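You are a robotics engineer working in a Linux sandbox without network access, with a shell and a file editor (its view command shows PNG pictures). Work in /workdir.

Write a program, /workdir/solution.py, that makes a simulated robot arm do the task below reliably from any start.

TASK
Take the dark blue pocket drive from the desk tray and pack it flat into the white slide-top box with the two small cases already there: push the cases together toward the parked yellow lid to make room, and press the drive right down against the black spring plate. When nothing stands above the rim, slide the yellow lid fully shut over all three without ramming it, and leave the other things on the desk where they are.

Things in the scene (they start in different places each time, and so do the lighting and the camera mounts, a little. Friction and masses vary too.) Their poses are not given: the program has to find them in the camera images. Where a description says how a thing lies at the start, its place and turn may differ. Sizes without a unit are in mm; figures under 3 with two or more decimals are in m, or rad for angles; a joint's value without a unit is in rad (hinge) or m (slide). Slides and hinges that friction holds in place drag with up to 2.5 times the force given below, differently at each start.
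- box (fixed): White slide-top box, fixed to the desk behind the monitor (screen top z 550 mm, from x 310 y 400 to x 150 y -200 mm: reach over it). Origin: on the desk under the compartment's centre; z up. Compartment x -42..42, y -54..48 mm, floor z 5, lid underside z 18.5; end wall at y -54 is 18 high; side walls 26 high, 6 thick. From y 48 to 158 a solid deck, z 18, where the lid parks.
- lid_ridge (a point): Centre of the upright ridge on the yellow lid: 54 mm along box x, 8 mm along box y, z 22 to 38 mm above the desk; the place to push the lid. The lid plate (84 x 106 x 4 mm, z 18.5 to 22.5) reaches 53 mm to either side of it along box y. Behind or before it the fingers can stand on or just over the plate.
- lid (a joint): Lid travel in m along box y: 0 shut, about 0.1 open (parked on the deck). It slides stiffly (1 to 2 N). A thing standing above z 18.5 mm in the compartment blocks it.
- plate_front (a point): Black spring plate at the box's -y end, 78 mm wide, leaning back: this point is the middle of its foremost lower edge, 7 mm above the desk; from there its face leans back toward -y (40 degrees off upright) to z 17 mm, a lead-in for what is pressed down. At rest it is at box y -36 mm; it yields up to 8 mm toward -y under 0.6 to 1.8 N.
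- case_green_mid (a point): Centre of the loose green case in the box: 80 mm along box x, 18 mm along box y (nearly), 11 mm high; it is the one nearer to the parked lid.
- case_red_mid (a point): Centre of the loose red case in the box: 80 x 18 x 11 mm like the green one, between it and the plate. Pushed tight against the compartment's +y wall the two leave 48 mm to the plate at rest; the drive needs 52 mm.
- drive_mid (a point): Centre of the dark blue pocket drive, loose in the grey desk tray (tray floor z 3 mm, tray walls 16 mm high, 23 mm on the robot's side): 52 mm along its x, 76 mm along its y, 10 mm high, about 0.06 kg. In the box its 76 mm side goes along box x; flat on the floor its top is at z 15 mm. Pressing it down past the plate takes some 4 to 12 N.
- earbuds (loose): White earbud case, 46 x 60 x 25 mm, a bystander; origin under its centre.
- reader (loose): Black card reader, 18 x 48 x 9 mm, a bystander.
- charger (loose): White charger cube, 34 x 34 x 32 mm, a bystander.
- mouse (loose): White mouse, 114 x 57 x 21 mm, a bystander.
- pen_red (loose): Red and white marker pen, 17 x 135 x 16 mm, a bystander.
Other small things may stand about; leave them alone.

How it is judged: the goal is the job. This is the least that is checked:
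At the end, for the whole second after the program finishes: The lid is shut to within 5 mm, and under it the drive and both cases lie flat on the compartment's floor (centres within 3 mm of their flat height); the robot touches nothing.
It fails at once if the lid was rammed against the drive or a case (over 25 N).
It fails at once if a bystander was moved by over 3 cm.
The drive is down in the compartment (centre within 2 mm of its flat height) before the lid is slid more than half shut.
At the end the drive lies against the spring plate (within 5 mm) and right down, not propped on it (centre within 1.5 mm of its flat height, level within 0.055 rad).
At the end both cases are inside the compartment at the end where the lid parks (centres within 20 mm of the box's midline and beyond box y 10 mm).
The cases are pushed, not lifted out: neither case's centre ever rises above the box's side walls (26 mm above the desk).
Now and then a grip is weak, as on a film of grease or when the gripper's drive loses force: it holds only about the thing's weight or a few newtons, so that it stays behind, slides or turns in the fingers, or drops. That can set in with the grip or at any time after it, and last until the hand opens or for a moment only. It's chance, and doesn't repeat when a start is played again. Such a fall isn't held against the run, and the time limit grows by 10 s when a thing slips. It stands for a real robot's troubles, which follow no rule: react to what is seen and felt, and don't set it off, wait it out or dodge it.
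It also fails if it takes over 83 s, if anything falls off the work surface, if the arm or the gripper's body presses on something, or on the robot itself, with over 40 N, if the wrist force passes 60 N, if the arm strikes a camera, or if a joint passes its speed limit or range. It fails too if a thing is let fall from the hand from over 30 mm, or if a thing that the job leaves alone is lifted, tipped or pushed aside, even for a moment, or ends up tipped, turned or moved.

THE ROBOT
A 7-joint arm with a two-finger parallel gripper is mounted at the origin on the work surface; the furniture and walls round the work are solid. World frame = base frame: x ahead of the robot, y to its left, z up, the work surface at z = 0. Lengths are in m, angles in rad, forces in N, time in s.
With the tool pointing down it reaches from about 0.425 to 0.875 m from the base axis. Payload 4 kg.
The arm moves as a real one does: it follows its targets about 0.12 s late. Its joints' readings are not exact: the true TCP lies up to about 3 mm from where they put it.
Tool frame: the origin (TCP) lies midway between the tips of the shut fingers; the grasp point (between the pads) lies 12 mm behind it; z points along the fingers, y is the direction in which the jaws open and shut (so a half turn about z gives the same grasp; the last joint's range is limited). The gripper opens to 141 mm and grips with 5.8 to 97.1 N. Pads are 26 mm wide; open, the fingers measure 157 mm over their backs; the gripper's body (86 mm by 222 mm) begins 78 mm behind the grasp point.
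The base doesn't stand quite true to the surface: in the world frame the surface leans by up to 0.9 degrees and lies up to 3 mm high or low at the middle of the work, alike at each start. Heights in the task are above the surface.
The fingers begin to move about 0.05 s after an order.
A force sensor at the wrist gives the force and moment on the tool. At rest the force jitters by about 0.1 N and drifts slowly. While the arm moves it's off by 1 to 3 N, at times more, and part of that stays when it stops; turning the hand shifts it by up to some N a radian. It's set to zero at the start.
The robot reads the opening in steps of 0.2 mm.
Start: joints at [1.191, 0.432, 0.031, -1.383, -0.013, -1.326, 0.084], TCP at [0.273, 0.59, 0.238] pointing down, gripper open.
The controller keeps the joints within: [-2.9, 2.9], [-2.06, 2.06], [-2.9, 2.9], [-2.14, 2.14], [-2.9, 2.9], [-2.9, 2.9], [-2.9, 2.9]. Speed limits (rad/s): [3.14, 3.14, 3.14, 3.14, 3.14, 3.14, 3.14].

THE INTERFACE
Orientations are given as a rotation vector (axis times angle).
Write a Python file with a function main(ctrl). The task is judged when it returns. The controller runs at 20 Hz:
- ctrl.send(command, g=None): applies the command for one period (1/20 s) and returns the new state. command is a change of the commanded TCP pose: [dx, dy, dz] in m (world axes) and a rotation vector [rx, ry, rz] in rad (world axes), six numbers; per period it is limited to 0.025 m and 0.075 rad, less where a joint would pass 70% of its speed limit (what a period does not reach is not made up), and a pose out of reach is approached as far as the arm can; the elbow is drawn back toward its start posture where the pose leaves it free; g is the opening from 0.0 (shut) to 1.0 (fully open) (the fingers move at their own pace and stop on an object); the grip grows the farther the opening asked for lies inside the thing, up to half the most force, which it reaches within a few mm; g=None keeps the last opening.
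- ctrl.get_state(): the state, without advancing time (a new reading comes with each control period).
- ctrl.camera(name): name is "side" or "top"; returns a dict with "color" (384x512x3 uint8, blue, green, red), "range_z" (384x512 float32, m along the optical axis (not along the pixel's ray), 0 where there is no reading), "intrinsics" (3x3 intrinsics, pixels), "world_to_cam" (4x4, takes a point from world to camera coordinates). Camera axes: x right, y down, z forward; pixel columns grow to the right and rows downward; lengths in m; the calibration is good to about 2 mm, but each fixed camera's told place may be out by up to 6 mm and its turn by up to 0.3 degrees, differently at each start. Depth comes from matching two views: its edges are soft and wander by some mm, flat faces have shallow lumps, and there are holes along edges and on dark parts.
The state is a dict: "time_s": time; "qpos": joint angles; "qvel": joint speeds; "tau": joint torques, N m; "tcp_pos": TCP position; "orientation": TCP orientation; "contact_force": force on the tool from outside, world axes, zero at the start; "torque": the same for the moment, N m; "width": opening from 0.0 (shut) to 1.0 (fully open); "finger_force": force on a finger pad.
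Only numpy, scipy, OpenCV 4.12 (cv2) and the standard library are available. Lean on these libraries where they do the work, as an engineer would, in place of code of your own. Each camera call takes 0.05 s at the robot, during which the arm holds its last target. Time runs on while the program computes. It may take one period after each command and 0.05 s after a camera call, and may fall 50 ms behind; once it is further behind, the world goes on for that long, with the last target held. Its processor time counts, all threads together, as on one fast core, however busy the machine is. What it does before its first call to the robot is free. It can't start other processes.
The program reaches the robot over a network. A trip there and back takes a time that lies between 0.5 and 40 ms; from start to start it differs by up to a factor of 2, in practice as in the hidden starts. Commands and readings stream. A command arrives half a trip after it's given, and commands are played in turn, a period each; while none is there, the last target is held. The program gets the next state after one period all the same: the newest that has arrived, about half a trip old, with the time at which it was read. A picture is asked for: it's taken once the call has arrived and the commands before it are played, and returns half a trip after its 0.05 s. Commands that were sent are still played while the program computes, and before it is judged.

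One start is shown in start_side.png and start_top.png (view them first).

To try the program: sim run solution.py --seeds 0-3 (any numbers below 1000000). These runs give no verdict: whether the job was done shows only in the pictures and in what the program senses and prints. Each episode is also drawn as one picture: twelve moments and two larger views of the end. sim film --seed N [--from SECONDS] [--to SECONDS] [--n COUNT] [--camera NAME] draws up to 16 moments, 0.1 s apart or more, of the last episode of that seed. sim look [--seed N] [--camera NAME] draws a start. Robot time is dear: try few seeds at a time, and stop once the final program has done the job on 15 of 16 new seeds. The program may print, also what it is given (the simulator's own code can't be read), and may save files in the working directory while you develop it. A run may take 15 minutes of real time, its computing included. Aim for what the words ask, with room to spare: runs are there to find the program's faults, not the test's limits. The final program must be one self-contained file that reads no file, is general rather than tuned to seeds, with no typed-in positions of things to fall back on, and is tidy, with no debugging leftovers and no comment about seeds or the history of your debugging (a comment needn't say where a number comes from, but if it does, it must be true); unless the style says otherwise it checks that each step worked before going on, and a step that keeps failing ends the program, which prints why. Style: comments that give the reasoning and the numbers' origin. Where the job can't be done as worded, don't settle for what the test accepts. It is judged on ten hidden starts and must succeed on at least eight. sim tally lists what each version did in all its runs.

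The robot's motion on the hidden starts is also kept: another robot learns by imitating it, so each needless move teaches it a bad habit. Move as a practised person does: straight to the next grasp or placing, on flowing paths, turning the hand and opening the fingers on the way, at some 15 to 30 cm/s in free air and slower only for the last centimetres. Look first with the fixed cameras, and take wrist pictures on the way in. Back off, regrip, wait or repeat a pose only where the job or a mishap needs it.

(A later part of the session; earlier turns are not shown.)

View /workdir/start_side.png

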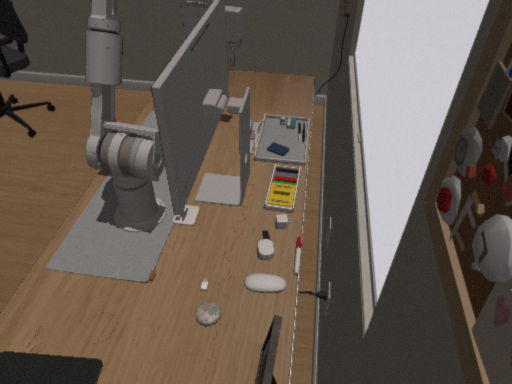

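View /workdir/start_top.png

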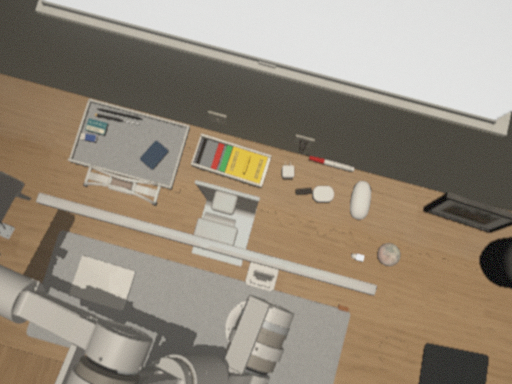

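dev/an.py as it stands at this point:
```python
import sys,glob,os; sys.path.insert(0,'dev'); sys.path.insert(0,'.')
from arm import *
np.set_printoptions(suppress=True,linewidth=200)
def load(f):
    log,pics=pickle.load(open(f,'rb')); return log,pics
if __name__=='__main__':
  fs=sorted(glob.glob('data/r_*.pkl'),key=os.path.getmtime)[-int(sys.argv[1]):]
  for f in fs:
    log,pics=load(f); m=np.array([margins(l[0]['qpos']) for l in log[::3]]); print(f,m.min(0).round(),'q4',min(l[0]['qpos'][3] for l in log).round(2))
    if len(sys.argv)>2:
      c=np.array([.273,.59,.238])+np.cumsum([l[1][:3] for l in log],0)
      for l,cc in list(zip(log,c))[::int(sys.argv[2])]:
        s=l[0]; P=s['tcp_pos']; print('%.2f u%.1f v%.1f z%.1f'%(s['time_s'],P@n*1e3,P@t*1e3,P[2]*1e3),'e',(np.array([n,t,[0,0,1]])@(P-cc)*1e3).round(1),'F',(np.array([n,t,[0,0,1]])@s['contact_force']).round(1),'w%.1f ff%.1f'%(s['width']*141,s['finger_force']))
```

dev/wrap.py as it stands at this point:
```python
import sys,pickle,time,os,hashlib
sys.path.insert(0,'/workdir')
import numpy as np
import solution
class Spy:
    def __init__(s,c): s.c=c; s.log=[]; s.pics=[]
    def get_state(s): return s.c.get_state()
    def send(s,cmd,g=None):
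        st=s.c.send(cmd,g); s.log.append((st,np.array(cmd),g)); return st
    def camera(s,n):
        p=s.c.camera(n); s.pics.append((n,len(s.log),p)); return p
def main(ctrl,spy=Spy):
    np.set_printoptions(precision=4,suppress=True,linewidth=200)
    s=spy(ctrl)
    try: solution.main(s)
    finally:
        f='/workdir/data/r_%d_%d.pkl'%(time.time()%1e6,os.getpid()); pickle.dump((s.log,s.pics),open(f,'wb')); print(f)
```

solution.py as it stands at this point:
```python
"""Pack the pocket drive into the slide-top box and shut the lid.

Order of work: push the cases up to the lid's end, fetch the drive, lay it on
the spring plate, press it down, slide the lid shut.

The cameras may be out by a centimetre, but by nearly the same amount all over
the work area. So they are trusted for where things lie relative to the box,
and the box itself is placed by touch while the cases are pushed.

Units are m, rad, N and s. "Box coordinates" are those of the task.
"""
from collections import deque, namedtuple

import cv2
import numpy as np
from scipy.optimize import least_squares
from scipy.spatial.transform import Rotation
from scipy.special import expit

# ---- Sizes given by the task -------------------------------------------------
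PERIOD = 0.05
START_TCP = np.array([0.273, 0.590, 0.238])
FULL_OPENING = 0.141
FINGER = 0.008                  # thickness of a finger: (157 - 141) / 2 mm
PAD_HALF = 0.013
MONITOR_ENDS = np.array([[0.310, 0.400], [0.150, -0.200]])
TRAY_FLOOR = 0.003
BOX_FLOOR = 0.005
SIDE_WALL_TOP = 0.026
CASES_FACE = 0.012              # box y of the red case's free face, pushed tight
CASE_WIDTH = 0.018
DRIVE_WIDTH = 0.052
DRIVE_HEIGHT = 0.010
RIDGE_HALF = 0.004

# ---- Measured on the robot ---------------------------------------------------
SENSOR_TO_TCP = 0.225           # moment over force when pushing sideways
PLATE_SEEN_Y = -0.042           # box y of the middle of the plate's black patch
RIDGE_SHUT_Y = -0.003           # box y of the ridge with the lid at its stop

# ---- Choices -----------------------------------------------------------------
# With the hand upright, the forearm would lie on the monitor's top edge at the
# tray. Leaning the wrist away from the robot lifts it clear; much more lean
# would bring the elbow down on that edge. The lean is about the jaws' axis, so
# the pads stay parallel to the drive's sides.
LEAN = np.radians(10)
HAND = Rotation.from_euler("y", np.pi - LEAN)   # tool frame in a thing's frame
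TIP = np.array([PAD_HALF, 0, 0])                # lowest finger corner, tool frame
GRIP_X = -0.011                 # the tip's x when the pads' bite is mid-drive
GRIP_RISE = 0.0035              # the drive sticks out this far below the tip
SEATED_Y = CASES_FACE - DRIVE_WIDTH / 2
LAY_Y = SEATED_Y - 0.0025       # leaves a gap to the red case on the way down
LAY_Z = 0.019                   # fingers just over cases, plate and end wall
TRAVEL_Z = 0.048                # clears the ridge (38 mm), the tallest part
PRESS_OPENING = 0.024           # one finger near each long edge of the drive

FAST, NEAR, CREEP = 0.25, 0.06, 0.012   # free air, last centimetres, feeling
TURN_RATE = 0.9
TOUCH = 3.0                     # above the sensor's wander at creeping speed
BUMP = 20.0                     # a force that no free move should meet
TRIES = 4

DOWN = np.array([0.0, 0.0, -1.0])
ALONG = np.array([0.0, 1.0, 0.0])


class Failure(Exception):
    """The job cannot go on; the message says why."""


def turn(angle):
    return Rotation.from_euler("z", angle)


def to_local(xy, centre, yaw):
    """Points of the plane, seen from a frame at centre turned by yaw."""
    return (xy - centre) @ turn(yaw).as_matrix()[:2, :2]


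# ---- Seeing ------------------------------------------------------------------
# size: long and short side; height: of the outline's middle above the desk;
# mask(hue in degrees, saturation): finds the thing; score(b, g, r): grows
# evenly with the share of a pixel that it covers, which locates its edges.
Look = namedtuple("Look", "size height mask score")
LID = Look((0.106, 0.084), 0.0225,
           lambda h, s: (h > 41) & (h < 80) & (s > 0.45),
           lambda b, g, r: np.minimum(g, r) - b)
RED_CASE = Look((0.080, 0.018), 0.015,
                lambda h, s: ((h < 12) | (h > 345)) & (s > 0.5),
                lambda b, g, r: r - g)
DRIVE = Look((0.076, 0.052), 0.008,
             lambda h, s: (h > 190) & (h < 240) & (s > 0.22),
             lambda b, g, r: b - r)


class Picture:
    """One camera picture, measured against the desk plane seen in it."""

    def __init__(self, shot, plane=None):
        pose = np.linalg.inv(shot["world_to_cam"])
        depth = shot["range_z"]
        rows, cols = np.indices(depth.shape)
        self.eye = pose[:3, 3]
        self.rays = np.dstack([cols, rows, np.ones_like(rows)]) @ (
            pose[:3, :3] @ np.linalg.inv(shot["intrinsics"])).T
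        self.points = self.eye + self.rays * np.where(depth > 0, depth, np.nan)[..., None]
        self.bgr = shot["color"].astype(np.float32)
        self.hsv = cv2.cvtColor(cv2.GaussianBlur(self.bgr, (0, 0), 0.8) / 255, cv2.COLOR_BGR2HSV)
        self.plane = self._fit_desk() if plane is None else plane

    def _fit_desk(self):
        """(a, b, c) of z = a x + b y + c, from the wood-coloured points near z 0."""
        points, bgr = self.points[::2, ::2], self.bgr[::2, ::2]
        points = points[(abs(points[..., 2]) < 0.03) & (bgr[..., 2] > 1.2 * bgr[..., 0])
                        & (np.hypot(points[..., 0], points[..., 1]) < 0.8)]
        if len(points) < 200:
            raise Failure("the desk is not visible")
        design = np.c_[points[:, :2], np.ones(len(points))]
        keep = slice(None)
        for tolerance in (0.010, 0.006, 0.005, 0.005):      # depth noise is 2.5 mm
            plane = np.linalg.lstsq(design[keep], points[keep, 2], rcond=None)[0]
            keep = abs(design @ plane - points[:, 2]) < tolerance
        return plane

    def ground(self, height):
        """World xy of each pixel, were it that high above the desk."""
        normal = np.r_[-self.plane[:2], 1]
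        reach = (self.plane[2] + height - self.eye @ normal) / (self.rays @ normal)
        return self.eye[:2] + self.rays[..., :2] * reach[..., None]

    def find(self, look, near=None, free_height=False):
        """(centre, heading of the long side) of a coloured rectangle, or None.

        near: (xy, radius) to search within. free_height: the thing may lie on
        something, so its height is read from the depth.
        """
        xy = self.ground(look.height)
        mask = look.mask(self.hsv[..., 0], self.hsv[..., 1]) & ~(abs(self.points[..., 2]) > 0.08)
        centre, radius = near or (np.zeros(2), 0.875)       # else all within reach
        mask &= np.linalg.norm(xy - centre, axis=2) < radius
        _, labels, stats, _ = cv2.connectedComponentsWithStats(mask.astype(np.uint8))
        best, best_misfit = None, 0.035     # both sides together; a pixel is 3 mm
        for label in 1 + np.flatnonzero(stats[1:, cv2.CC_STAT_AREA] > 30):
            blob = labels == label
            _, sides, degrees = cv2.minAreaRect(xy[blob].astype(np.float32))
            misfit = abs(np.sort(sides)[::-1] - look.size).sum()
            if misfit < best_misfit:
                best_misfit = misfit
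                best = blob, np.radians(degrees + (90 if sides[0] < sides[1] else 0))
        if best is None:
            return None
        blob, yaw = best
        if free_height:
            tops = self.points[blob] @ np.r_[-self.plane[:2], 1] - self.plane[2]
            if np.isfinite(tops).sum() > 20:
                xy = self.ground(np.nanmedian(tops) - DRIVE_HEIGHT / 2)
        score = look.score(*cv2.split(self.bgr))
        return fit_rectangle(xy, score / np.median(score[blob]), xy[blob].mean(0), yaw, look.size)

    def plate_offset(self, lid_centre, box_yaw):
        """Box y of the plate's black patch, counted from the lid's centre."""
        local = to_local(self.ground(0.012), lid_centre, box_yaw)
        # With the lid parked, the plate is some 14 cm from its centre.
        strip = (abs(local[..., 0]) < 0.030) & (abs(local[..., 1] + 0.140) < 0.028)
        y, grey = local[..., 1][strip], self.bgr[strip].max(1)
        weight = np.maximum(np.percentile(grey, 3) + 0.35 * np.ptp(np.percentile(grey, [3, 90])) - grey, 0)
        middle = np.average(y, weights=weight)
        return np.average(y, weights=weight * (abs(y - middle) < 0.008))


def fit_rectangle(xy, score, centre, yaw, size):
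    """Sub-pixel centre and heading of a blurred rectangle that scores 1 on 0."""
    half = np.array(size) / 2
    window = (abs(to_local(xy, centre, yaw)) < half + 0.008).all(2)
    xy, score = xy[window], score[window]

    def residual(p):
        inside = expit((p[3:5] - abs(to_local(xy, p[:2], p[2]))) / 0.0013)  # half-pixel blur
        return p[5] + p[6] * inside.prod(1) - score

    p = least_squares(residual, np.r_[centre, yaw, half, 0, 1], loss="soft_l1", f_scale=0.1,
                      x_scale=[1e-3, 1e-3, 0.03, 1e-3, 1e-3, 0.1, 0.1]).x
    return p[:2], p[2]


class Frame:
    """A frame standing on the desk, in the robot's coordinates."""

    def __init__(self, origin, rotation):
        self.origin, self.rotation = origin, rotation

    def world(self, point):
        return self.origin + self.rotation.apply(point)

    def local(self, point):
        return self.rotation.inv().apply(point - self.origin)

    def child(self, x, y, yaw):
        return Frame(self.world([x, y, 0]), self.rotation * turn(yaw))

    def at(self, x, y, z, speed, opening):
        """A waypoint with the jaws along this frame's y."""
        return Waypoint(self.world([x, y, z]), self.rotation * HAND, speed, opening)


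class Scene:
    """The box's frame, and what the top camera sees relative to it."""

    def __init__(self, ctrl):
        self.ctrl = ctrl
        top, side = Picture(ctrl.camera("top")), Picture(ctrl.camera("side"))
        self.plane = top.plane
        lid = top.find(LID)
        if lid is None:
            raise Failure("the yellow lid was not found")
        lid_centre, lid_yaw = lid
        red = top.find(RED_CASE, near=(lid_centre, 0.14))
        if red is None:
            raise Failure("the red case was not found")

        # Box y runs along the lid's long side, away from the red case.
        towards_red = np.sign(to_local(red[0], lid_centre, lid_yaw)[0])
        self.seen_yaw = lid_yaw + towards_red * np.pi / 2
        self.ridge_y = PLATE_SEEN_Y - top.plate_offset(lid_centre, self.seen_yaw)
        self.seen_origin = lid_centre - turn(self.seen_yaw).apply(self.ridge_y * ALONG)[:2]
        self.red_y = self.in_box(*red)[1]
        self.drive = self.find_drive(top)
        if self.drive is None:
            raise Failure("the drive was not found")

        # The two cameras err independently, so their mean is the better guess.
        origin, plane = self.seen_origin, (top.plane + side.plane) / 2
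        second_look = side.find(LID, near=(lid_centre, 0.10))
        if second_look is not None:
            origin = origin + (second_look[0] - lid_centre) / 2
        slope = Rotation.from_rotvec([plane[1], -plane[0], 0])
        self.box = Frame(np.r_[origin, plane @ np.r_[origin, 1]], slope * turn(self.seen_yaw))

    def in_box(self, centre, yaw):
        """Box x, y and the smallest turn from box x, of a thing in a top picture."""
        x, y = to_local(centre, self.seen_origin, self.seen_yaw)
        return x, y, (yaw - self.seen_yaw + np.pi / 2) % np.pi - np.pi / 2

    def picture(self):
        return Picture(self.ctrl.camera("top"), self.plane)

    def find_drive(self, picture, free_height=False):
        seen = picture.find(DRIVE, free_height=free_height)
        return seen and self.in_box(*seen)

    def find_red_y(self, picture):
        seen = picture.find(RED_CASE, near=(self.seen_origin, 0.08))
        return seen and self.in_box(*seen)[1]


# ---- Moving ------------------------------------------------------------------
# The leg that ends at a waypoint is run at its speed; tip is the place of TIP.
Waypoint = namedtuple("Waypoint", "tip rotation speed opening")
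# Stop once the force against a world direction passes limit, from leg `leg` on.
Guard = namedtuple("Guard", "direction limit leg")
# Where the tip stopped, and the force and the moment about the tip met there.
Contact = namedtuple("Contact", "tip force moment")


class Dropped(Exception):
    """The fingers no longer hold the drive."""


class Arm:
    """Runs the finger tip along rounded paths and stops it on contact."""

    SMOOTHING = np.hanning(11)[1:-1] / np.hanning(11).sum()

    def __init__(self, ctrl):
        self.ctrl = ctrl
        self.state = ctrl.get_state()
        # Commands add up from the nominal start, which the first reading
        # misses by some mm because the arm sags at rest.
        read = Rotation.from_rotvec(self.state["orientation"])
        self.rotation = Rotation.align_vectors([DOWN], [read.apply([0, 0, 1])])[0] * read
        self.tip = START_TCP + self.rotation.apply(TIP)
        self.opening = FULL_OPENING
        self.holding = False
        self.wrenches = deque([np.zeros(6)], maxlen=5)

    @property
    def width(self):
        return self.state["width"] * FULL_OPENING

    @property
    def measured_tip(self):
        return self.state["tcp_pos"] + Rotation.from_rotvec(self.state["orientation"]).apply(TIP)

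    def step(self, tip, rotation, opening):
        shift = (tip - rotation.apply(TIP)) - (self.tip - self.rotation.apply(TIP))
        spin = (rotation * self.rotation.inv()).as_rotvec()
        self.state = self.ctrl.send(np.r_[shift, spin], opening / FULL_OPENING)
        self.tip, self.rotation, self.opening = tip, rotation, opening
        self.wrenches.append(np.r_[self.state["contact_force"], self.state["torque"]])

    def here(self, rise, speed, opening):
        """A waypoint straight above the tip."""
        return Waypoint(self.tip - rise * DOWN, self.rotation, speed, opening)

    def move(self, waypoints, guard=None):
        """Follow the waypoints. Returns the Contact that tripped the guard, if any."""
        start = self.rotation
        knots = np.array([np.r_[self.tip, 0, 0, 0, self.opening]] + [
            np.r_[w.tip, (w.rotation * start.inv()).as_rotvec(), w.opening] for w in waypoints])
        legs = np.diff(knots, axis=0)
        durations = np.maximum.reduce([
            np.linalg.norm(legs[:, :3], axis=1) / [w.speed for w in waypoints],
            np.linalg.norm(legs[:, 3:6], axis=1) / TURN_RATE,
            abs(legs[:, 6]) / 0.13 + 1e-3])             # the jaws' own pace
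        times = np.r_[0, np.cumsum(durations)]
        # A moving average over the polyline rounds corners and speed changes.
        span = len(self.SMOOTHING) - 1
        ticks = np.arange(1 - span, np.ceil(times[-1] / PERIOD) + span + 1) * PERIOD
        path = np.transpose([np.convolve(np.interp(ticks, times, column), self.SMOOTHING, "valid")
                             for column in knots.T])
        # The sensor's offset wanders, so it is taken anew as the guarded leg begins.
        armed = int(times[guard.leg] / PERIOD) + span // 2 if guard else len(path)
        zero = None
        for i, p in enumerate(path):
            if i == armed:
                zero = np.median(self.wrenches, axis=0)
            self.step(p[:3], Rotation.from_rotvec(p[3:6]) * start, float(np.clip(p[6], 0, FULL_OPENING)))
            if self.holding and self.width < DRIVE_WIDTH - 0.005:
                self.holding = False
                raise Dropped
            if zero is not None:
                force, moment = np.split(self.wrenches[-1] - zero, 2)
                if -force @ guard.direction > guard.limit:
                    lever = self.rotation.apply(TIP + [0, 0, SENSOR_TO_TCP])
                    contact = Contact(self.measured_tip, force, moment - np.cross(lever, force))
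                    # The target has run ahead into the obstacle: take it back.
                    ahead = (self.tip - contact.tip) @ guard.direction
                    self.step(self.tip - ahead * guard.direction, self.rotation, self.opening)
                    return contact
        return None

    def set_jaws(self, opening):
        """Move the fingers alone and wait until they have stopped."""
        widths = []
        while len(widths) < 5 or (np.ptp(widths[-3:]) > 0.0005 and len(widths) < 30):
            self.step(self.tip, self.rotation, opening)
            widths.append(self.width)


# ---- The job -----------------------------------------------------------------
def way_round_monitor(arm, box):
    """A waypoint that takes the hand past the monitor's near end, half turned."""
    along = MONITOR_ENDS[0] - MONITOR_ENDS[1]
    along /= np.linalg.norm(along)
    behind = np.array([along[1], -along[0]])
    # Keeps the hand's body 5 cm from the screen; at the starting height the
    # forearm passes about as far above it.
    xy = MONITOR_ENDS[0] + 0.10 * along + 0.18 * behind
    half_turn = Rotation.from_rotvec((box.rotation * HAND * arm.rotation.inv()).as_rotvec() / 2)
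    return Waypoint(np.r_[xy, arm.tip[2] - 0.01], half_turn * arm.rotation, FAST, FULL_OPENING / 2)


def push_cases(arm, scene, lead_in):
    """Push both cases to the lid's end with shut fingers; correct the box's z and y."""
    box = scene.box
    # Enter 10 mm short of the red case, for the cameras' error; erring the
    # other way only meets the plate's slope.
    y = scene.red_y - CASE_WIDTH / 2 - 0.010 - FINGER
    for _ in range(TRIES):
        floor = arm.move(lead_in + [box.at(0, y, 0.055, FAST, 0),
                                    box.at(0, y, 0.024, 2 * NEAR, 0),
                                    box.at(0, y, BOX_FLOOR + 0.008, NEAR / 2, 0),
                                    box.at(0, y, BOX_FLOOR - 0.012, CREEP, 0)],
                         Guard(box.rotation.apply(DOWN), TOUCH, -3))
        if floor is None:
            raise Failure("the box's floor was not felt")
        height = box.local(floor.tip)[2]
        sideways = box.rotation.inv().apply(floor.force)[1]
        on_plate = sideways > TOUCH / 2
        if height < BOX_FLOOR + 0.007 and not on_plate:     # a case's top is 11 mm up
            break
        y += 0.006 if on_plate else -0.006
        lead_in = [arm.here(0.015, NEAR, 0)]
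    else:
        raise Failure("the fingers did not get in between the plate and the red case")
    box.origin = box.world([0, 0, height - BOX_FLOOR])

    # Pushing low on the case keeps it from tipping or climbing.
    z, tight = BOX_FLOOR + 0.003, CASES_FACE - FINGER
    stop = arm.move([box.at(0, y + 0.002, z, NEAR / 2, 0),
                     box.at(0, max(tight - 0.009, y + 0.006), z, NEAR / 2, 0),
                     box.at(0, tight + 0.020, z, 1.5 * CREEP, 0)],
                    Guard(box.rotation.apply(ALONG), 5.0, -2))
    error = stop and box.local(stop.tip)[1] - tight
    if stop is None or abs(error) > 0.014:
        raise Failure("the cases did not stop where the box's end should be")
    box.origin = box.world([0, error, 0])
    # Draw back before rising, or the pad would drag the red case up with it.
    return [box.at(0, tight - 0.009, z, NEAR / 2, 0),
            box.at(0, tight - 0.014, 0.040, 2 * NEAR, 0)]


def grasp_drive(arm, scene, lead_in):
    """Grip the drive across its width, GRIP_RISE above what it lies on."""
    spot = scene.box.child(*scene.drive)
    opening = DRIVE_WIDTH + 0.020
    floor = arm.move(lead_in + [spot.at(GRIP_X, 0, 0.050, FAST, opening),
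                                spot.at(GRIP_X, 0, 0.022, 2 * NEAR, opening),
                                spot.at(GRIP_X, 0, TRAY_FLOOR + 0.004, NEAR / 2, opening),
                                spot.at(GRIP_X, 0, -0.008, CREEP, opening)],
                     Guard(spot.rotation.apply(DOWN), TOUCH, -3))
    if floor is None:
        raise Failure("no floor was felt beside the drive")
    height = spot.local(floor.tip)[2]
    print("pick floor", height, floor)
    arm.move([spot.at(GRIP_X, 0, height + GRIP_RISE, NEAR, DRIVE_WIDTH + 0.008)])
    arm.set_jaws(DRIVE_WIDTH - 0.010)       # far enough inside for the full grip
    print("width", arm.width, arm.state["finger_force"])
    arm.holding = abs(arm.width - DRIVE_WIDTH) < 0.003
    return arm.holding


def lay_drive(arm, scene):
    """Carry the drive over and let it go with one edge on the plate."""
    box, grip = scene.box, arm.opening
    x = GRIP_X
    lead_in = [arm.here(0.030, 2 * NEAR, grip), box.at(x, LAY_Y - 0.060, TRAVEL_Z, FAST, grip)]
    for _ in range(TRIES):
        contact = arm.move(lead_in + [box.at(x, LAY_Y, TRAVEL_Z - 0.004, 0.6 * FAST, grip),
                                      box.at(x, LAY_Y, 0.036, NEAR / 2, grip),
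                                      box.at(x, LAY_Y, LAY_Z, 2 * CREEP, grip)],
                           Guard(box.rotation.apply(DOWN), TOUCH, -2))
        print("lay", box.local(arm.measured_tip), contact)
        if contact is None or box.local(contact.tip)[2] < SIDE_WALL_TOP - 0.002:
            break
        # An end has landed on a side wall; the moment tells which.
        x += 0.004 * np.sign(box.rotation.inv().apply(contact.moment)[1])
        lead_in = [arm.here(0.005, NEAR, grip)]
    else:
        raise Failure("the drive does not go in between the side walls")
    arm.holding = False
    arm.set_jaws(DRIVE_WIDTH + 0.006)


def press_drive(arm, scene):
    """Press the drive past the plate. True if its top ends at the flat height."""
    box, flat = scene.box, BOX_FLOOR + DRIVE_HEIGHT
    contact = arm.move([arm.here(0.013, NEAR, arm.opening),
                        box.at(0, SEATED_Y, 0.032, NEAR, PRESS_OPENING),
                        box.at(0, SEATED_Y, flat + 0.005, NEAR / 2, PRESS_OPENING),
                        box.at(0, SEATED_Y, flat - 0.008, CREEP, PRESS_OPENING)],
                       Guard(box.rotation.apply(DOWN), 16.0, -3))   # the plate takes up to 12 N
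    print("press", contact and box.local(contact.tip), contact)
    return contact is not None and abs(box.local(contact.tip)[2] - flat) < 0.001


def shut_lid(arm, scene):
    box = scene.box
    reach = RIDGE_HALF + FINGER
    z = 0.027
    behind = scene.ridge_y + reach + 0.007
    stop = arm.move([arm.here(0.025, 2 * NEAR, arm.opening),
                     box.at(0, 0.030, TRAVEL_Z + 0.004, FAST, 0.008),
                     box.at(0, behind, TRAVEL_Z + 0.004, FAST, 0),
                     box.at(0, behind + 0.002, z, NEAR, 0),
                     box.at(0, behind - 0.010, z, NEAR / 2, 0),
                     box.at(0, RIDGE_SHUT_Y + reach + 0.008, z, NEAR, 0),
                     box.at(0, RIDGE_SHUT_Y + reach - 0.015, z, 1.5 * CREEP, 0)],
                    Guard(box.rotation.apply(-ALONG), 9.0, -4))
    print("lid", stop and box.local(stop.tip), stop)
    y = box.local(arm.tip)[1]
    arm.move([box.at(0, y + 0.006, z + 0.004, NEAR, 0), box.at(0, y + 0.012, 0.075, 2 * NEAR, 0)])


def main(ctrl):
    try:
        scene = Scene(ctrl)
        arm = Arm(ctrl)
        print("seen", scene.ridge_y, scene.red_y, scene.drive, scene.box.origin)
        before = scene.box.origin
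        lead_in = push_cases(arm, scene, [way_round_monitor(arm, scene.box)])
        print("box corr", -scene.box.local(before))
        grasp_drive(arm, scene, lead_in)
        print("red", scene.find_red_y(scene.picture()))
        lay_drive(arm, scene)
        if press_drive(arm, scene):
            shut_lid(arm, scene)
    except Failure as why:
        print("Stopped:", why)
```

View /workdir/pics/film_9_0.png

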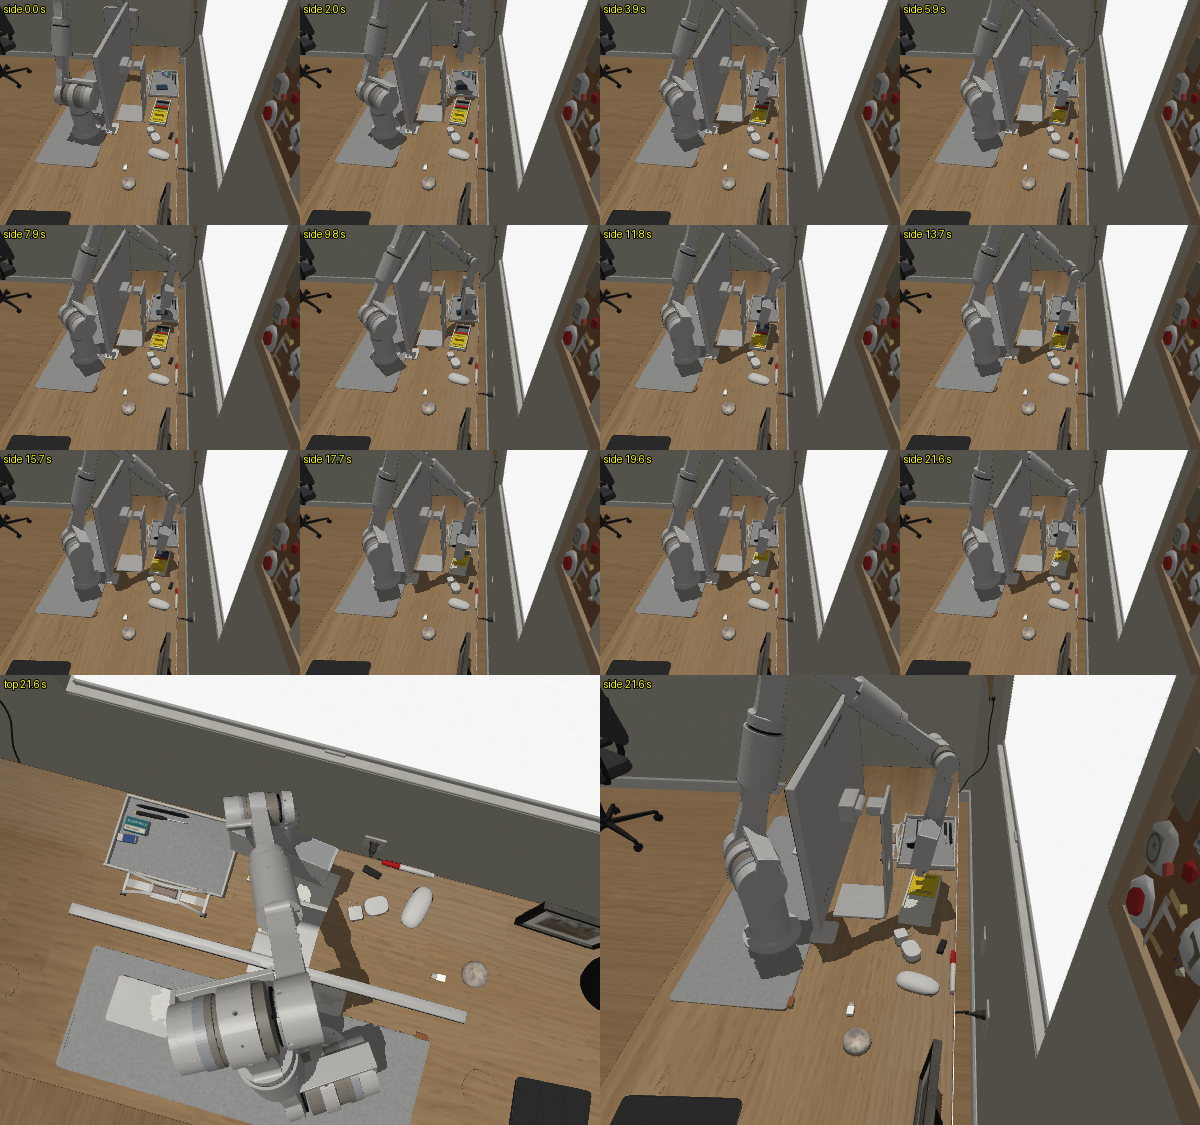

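```bash
cd /workdir; python3 - <<'E'
s=open('solution.py').read()
i=s.index('def push_cases')
s=s[:i]+'''def push_cases(arm, scene, lead_in):
    """Push both cases to the lid's end with shut fingers; correct the box's z and y.

    Like the other steps, it starts with the waypoints of lead_in and returns
    its own way out, so that leaving one place and reaching the next is one move.
    """
    box = scene.box
    # Enter 10 mm short of the red case, for the cameras' error; erring the
    # other way only meets the plate's slope.
    y = scene.red_y - CASE_WIDTH / 2 - 0.010 - FINGER
    lead_in = lead_in + [box.at(0, y, 0.055, FAST, 0)]
    for _ in range(TRIES):
        floor = arm.move(lead_in + [box.at(0, y, 0.025, BRISK, 0),
                                    box.at(0, y, BOX_FLOOR + 0.007, SLOW, 0),
                                    box.at(0, y, BOX_FLOOR - 0.014, CREEP, 0)],
                         Guard(box.rotation.apply(DOWN), TOUCH, -2))
        if floor is None:
            raise Failure("the box's floor was not felt")
        height = box.local(floor.tip)[2]
        on_plate = box.rotation.inv().apply(floor.force)[1] > 0.4 * TOUCH   # its slope pushes to +y
        if height < BOX_FLOOR + 0.007 and not on_plate:     # a case's top is 11 mm up
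            break
        y += 0.006 if on_plate else -0.006
        lead_in = [arm.above(0.008, NEAR)]
    else:
        raise Failure("the fingers did not get in between the plate and the red case")
    box.origin = box.world([0, 0, height - BOX_FLOOR])

    # Pushing low on the case keeps it from tipping or climbing.
    z, tight = BOX_FLOOR + 0.003, CASES_FACE - FINGER
    stop = arm.move([box.at(0, y + 0.002, z, SLOW, 0),
                     box.at(0, max(tight - 0.009, y + 0.006), z, SLOW, 0),
                     box.at(0, tight + 0.020, z, 1.5 * CREEP, 0)],
                    Guard(box.rotation.apply(ALONG), 5.0, -1))
    error = stop and box.local(stop.tip)[1] - tight
    if stop is None or abs(error) > 0.014:      # the most that camera and arm can be out
        raise Failure("the cases did not stop where the box's end should be")
    box.origin = box.world([0, error, 0])
    # Draw back before rising, or the pad would drag the red case up with it.
    return [box.at(0, tight - 0.010, z, SLOW, 0), box.at(0, tight - 0.014, 0.042, BRISK, 0)]


def reach_drive(arm, scene, lead_in, fallen):
    """Lower the open fingers on both sides of the drive. Returns what they met, if anything."""
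    if scene.drive[2] > MAX_DRIVE_TURN:
        raise Failure("the drive lies so that the arm would touch the monitor to grip it")
    spot = scene.box.child(*scene.drive)
    # A fallen drive may lie on the bare desk, and close to a wall.
    z = GRIP_RISE + (0 if fallen else TRAY_FLOOR)
    opening = DRIVE_WIDTH + (0.013 if fallen else 0.020)
    return arm.move(lead_in + [spot.at(GRIP_X, 0, 0.052, FAST, opening),
                               spot.at(GRIP_X, 0, 0.034 if fallen else 0.020, BRISK, opening),
                               spot.at(GRIP_X, 0, z, 1.5 * CREEP if fallen else SLOW, opening)],
                    Guard(spot.rotation.apply(DOWN), TOUCH, -1))


def grip_drive(arm, obstacle):
    """Shut the fingers. True if they hold the drive squarely and firmly."""
    if obstacle is not None:
        arm.move([arm.above(0.002, SLOW)])
    arm.set_jaws(DRIVE_WIDTH - 0.010)       # far enough inside for the full 48 N
    arm.holding = abs(arm.width - DRIVE_WIDTH) < 0.0025 and arm.state["finger_force"] > 10
    return arm.holding


def drag_clear(arm, scene, obstacle):
    """Draw the drive, by its top, away from the wall that one finger landed on."""
    spot = scene.box.child(*scene.drive)
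    away = -np.sign(spot.rotation.inv().apply(obstacle.moment)[0])
    top = arm.move([arm.above(0.018, NEAR),
                    spot.at(0, 0.008 * away, 0.036, NEAR, 0),
                    spot.at(0, 0.008 * away, 0.006, 1.5 * CREEP, 0)],
                   Guard(spot.rotation.apply(DOWN), TOUCH, -1))
    if top is not None:
        z = spot.local(top.tip)[2] - 0.0005             # keeps some pressure on it
        arm.move([spot.at(0, 0.030 * away, z, SLOW, 0)],
                 Guard(spot.rotation.apply(away * ALONG), 12.0, 0))


def lay_drive(arm, scene):
    """Carry the drive over and let it go with one edge on the plate."""
    box, grip, x = scene.box, arm.opening, GRIP_X
    _, y, z = box.local(arm.tip)
    # Low and in line with the box for the last stretch: should the drive slip,
    # it falls only a little, and between the side walls.
    lead_in = [arm.above(max(0.038 - z, 0.020), BRISK)]
    if y < LAY_Y - 0.100:
        lead_in.append(box.at(x, LAY_Y - 0.060, TRAVEL_Z, FAST, grip))
    lead_in.append(box.at(x, LAY_Y, TRAVEL_Z - 0.003, 0.7 * FAST, grip))
    for _ in range(TRIES):
        contact = arm.move(lead_in + [box.at(x, LAY_Y, 0.036, SLOW, grip),
                                      box.at(x, LAY_Y, LAY_Z, 2 * CREEP, grip)],
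                           Guard(box.rotation.apply(DOWN), TOUCH, -1))
        if contact is None:
            break
        # The moment about box y is -(x of the contact) times the upward force.
        force, moment = box.rotation.inv().apply([contact.force, contact.moment])
        contact_x = GRIP_X - moment[1] / force[2]
        if box.local(contact.tip)[2] < SIDE_WALL_TOP - 0.002 or abs(contact_x) < 0.020:
            break
        x -= 0.004 * np.sign(contact_x)     # an end is on a side wall; the play is 4 mm
        lead_in = [arm.above(0.005, NEAR)]
    else:
        raise Failure("the drive does not go in between the side walls")
    arm.holding = False
    arm.set_jaws(DRIVE_WIDTH + 0.006)


def nudge_drive(arm, scene):
    """Shove a drive that lies between the side walls to its place, by its raised edge."""
    box, y, opening = scene.box, scene.drive[1], DRIVE_WIDTH + 0.016
    contact = arm.move([box.at(0, y, TRAVEL_Z + 0.004, FAST, opening),
                        box.at(0, y, 0.034, NEAR, opening),
                        box.at(0, y, LAY_Z + 0.001, 1.5 * CREEP, opening)],
                       Guard(box.rotation.apply(DOWN), TOUCH, -1))
    z = box.local(arm.tip)[2] + (0 if contact is None else 0.002)
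    arm.move([box.at(0, SEATED_Y - 0.002, z, SLOW, DRIVE_WIDTH + 0.003)],
             Guard(box.rotation.apply(np.sign(SEATED_Y - y) * ALONG), 8.0, 0))
    arm.set_jaws(DRIVE_WIDTH + 0.008)


def press_drive(arm, scene):
    """Press the drive past the plate. True if its top ends at the flat height."""
    box, flat = scene.box, BOX_FLOOR + DRIVE_HEIGHT
    contact = arm.move([arm.above(0.013, NEAR),
                        box.at(0, SEATED_Y, 0.033, NEAR, PRESS_OPENING),
                        box.at(0, SEATED_Y, flat + 0.004, SLOW, PRESS_OPENING),
                        box.at(0, SEATED_Y, flat - 0.010, CREEP, PRESS_OPENING)],
                       Guard(box.rotation.apply(DOWN), 15.0, -2))   # the plate takes up to 12 N
    # Under that load the tip reads up to 1 mm low.
    return contact is not None and -0.0025 < box.local(contact.tip)[2] - flat < 0.0004


def look_again(arm, scene):
    """Take the arm out of the top camera's way and find the drive anew."""
    box = scene.box
    _, y, z = box.local(arm.tip)
    lead_in = [arm.above(max(TRAVEL_Z - z, 0.005), BRISK)]
    # The arm hides about 15 cm to either side of the hand.
    for view in (box.at(0, min(y + 0.21, 0.17), 0.09, FAST, DRIVE_WIDTH + 0.013),
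                 box.at(0, -0.28, 0.15, FAST, DRIVE_WIDTH + 0.013)):
        arm.move(lead_in + [view])
        picture = scene.picture()
        scene.drive = scene.find_drive(picture, free_height=True)
        if scene.drive is not None:
            scene.check_cases(picture)
            return
        lead_in = []
    raise Failure("the drive is out of sight")


def pack_drive(arm, scene):
    """Make room and get the drive flat into the box, starting over after a mishap."""
    lead_in = [way_round_monitor(arm, scene.box)]
    fallen = nudged = False
    for _ in range(ROUNDS):
        x, y, yaw = scene.drive
        # Between the side walls and roughly in place, it needs no new grip.
        nudged = not nudged and abs(x) < 0.006 and abs(yaw) < 0.15 and -0.055 < y < 0.010
        try:
            if nudged:
                nudge_drive(arm, scene)
            else:
                if not scene.cases_tight:
                    lead_in = push_cases(arm, scene, lead_in)
                    scene.cases_tight = True
                obstacle = reach_drive(arm, scene, lead_in, fallen)
                scene.check_cases(scene.picture())      # the box is in view from here
                if not scene.cases_tight:
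                    print("The cases are not tight; pushing them again.")
                    lead_in = [arm.above(0.040, BRISK)]
                    continue
                if not grip_drive(arm, obstacle):
                    arm.set_jaws(DRIVE_WIDTH + 0.013)
                    if obstacle is not None and scene.box.local(obstacle.tip)[2] > 0.009:
                        drag_clear(arm, scene, obstacle)
                    raise Mishap("no good grip on the drive")
                lay_drive(arm, scene)
            if press_drive(arm, scene):
                return
            raise Mishap("the drive did not go down flat")
        except Mishap as what:
            print(f"Mishap: {what}; looking again.")
            look_again(arm, scene)
            lead_in, fallen = [], True
    raise Failure("the drive could not be packed")


def shut_lid(arm, scene):
    """Push the ridge from behind until the lid meets its stop, and lift away."""
    box, z = scene.box, 0.027               # between the plate's top and the ridge's
    behind = scene.ridge_y + RIDGE_HALF + FINGER + 0.007
    shut = RIDGE_SHUT_Y + RIDGE_HALF + FINGER
    # 9 N is well over the lid's drag (up to 5 N) and well under ramming (25 N).
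    stop = arm.move([arm.above(0.026, BRISK),
                     box.at(0, 0.030, TRAVEL_Z + 0.004, FAST, 0.008),
                     box.at(0, behind, TRAVEL_Z + 0.004, FAST, 0),
                     box.at(0, behind + 0.002, z, NEAR, 0),
                     box.at(0, behind - 0.010, z, SLOW, 0),
                     box.at(0, shut + 0.006, z, NEAR, 0),
                     box.at(0, shut - 0.018, z, 2 * CREEP, 0)],
                    Guard(box.rotation.apply(-ALONG), 9.0, -3))
    y = box.local(arm.measured_tip)[1]
    arm.move([box.at(0, y + 0.010, z, SLOW, 0), box.at(0, y + 0.016, 0.070, BRISK, 0)])
    if stop is None or abs(y - shut) > 0.003:
        raise Failure(f"the lid stopped {1000 * (y - shut):.0f} mm short of shut")


def main(ctrl):
    try:
        scene = Scene(ctrl)
        arm = Arm(ctrl)
        pack_drive(arm, scene)
        shut_lid(arm, scene)
        print("Done: the drive is packed and the lid is shut.")
    except Failure as why:
        print(f"Stopped: {why}.")
'''
s=s.replace('''class Dropped(Exception):
    """The fingers no longer hold the drive."""


''','')
s=s.replace('''def turn(angle)''','''class Mishap(Exception):
    """A step went wrong in a way that a fresh look and another try may mend."""


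def turn(angle)''')
s=s.replace('''                raise Dropped
''','''                raise Mishap("the drive slipped from the fingers")
            if np.linalg.norm(self.state["contact_force"]) > BUMP:
                self.step(self.measured_tip, self.rotation, self.opening)
                raise Failure("the hand ran into something")
''')
s=s.replace('''    def here(self, rise, speed, opening):
        """A waypoint straight above the tip."""
        return Waypoint(self.tip - rise * DOWN, self.rotation, speed, opening)''','''    def above(self, rise, speed):
        """A waypoint straight above the tip."""
        return Waypoint(self.tip - rise * DOWN, self.rotation, speed, self.opening)''')
s=s.replace('''FAST, NEAR, CREEP = 0.25, 0.06, 0.012   # free air, last centimetres, feeling
''','''MAX_DRIVE_TURN = 1.0            # turned further, the lean no longer clears the monitor

FAST, BRISK = 0.25, 0.12        # through free air; up from and down to the work
NEAR, SLOW = 0.06, 0.03         # the last centimetres
CREEP = 0.012                   # onto hard surfaces: the force overshoots by some 10 N
''')
s=s.replace('''BUMP = 20.0                     # a force that no free move should meet
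TRIES = 4''','''BUMP = 40.0                     # more than any step needs, under the 60 N limit
TRIES = 4                       # of one step
ROUNDS = 6                      # of the whole packing''')
s=s.replace('''    def find_red_y(self, picture):
        seen = picture.find(RED_CASE, near=(self.seen_origin, 0.08))
        return seen and self.in_box(*seen)[1]
''','''    def check_cases(self, picture):
        """Note whether the cases leave room for the drive, if the red one is in view."""
        seen = picture.find(RED_CASE, near=(self.seen_origin, 0.08))
        if seen is not None:
            self.red_y = self.in_box(*seen)[1]
            self.cases_tight = self.red_y - CASE_WIDTH / 2 > LAY_Y + DRIVE_WIDTH / 2 - 0.001
''')
s=s.replace('''        self.red_y = self.in_box(*red)[1]
''','''        self.red_y = self.in_box(*red)[1]
        self.cases_tight = False
''')
s=s.replace("LAY_Z = 0.019 ","LAY_Z = 0.018 ")
open('solution.py','w').write(s)
E
cat > dev/wrap.py <<'E'
import sys,pickle,time,os
sys.path.insert(0,'/workdir')
import numpy as np
import solution as S
class Spy:
    def __init__(s,c): s.c=c; s.log=[]; s.pics=[]
    def get_state(s): return s.c.get_state()
    def send(s,cmd,g=None):
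        st=s.c.send(cmd,g); s.log.append((st,np.array(cmd),g)); return st
    def camera(s,n):
        p=s.c.camera(n); s.pics.append((n,len(s.log),p)); return p
G={}
def trace():
    i0=S.Scene.__init__
    def init(s,c):
        i0(s,c); G['sc']=s; G['o']=s.box.origin; print('seen ridge %.1f red %.1f'%(s.ridge_y*1e3,s.red_y*1e3),'drive',np.array(s.drive)*[1e3,1e3,57.3],'uv',np.array([[.966,-.2577,0],[.2577,.966,0]])@s.box.world([*s.drive[:2],0])*1e3)
    S.Scene.__init__=init
    m0=S.Arm.move
    def move(a,w,g=None):
        c=m0(a,w,g); b=G['sc'].box; nm=sys._getframe(1).f_code.co_name
        if g is not None or nm=='look_again': print(' %.1f'%a.state['time_s'],nm,b.local(a.measured_tip)*1e3,*(('F',b.rotation.inv().apply(c.force),'M',b.rotation.inv().apply(c.moment)*100) if c else ()))
        return c
    S.Arm.move=move
    c0=S.Scene.check_cases
    def cc(s,p): c0(s,p); print('   red %.1f'%(s.red_y*1e3),'drive',np.array(s.drive)*[1e3,1e3,57.3])
    S.Scene.check_cases=cc
    g0=S.grip_drive
    def gd(a,o): r=g0(a,o); print('   grip %.1f %.0f N'%(a.width*1e3,a.state['finger_force']),G['sc'].box.local(a.measured_tip)*1e3); return r
    S.grip_drive=gd
def main(ctrl,spy=Spy):
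    np.set_printoptions(precision=1,suppress=True,linewidth=200)
    trace(); s=spy(ctrl)
    try: S.main(s)
    finally:
        f='/workdir/data/r_%d_%d.pkl'%(time.time()%1e6,os.getpid()); pickle.dump((s.log,s.pics),open(f,'wb')); print(f)
E
sim run dev/wrap.py --seeds 1-4; python3 dev/an.py 4
```

```text
seed 1: ran (21.52 s, 0.07 s of it while the program computed)
  peaks (forces smoothed over 0.04 s; joint_speed as a share of its limit): {'wrist_N': 29.69, 'joint_speed': 0.33}
  printed:
    seen ridge 91.5 red 7.2 drive [ -28.9 -226.   -40.9] uv [427.7 439.1]
     4.5 push_cases [  0.4 -19.8   6.2] F [1.1 0.1 6.8] M [-0.2  1.6 -0. ]
     7.0 push_cases [1.4 4.2 9.1] F [ 0.3 -5.1  0.2] M [ 4.  -4.7 -4.5]
     9.6 reach_drive [ -37.3 -218.3    7.6]
       red 20.4 drive [ -28.9 -226.   -40.9]
       grip 51.4 49 N [ -36.3 -218.5    5.5]
     12.9 lay_drive [-10.5 -16.5  18.9]
     15.2 press_drive [  0.6 -13.7  14.1] F [-0.3 -0.7 16.1] M [-8.6 -7.4 -1. ]
     19.1 shut_lid [ 0.9  8.3 27.6] F [ 1.6 11.4  0.2] M [-10.4   3.8  13.6]
    Done: the drive is packed and the lid is shut.
    /workdir/data/r_216240_1490.pkl
seed 2: ran (23.11 s, 0.09 s of it while the program computed)
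  peaks (forces smoothed over 0.04 s; joint_speed as a share of its limit): {'wrist_N': 23.71, 'joint_speed': 0.16}
  printed:
    seen ridge 94.8 red 7.2 drive [  72.6 -348.6   20.2] uv [404.5 504.5]
     5.0 push_cases [  0.4 -19.8   2.3] F [0.7 0.2 5.9] M [-0.9 -8.1 -1.7]
     7.6 push_cases [1.3 8.5 9. ] F [ 0.4 -5.2 -0.1] M [ 0.2 -2.1 -6.5]
     10.7 reach_drive [  61.5 -351.7    7.6]
       red 21.3 drive [  72.6 -348.6   20.2]
       grip 50.8 49 N [  62.7 -352.5    7.1]
     14.4 lay_drive [-10.6 -16.1  19.1]
     16.7 press_drive [  0.8 -14.   14.1] F [-0.1 -1.1 15.4] M [ 2.7 -5.   0.1]
     20.7 shut_lid [ 1.1  8.4 27.5] F [ 4.5  9.6 -0.6] M [-4.3  6.6 15.3]
    Done: the drive is packed and the lid is shut.
    /workdir/data/r_216243_1486.pkl
seed 3: ran (22.22 s, 0.07 s of it while the program computed)
  peaks (forces smoothed over 0.04 s; joint_speed as a share of its limit): {'wrist_N': 39.24, 'joint_speed': 0.17}
  printed:
    seen ridge 89.9 red 4.7 drive [  13.5 -317.7    4.4] uv [398.8 486.9]
     4.5 push_cases [  0.4 -22.4   7.3] F [0.7 0.4 6. ] M [-3.2 -0.3  1.1]
     7.1 push_cases [1.4 0.7 9.4] F [ 0.4 -5.7  0.3] M [-7.7 -5.8 -7.4]
     10.1 reach_drive [   2.5 -318.3    7.6]
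       red 20.4 drive [  13.5 -317.7    4.4]
       grip 51.6 49 N [   3.1 -318.4    6.5]
     13.7 lay_drive [-10.6 -16.4  18.9]
     16.0 press_drive [  0.5 -13.4  14. ] F [-1.  -0.9 18.8] M [ -9.1 -14.1  -0.7]
     19.8 shut_lid [ 0.9  8.2 27.5] F [1.1 9.9 3.3] M [-5.  -1.1 12.1]
    Done: the drive is packed and the lid is shut.
    /workdir/data/r_216241_1487.pkl
seed 4: ran (8.4 s, 0.08 s of it while the program computed)
  peaks (forces smoothed over 0.04 s; joint_speed as a share of its limit): {'wrist_N': 35.82, 'joint_speed': 0.17}
  printed:
    seen ridge 93.8 red 8.0 drive [  55.  -282.    24.7] uv [401.7 500.9]
     4.5 push_cases [  0.4 -19.    5.2] F [0.4 0.1 3.3] M [-1.6  5.9  0. ]
     7.1 push_cases [ 1.7 -1.5 11. ]
    Stopped: the cases did not stop where the box's end should be.
    /workdir/data/r_216224_1492.pkl
seed 1 drawn, picture: /workdir/pics/film_13_1.png
seed 2 drawn, picture: /workdir/pics/film_13_2.png
seed 3 drawn, picture: /workdir/pics/film_13_3.png
seed 4 drawn, picture: /workdir/pics/film_13_4.png
4 run
data/r_216224_1492.pkl [81. 46. 42. 39.] q4 -1.94
data/r_216240_1490.pkl [54. 33. 37. 27.] q4 -2.01
data/r_216241_1487.pkl [34. 21. 32. 14.] q4 -2.04
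data/r_216243_1486.pkl [31. 26. 43. 20.] q4 -2.02
```

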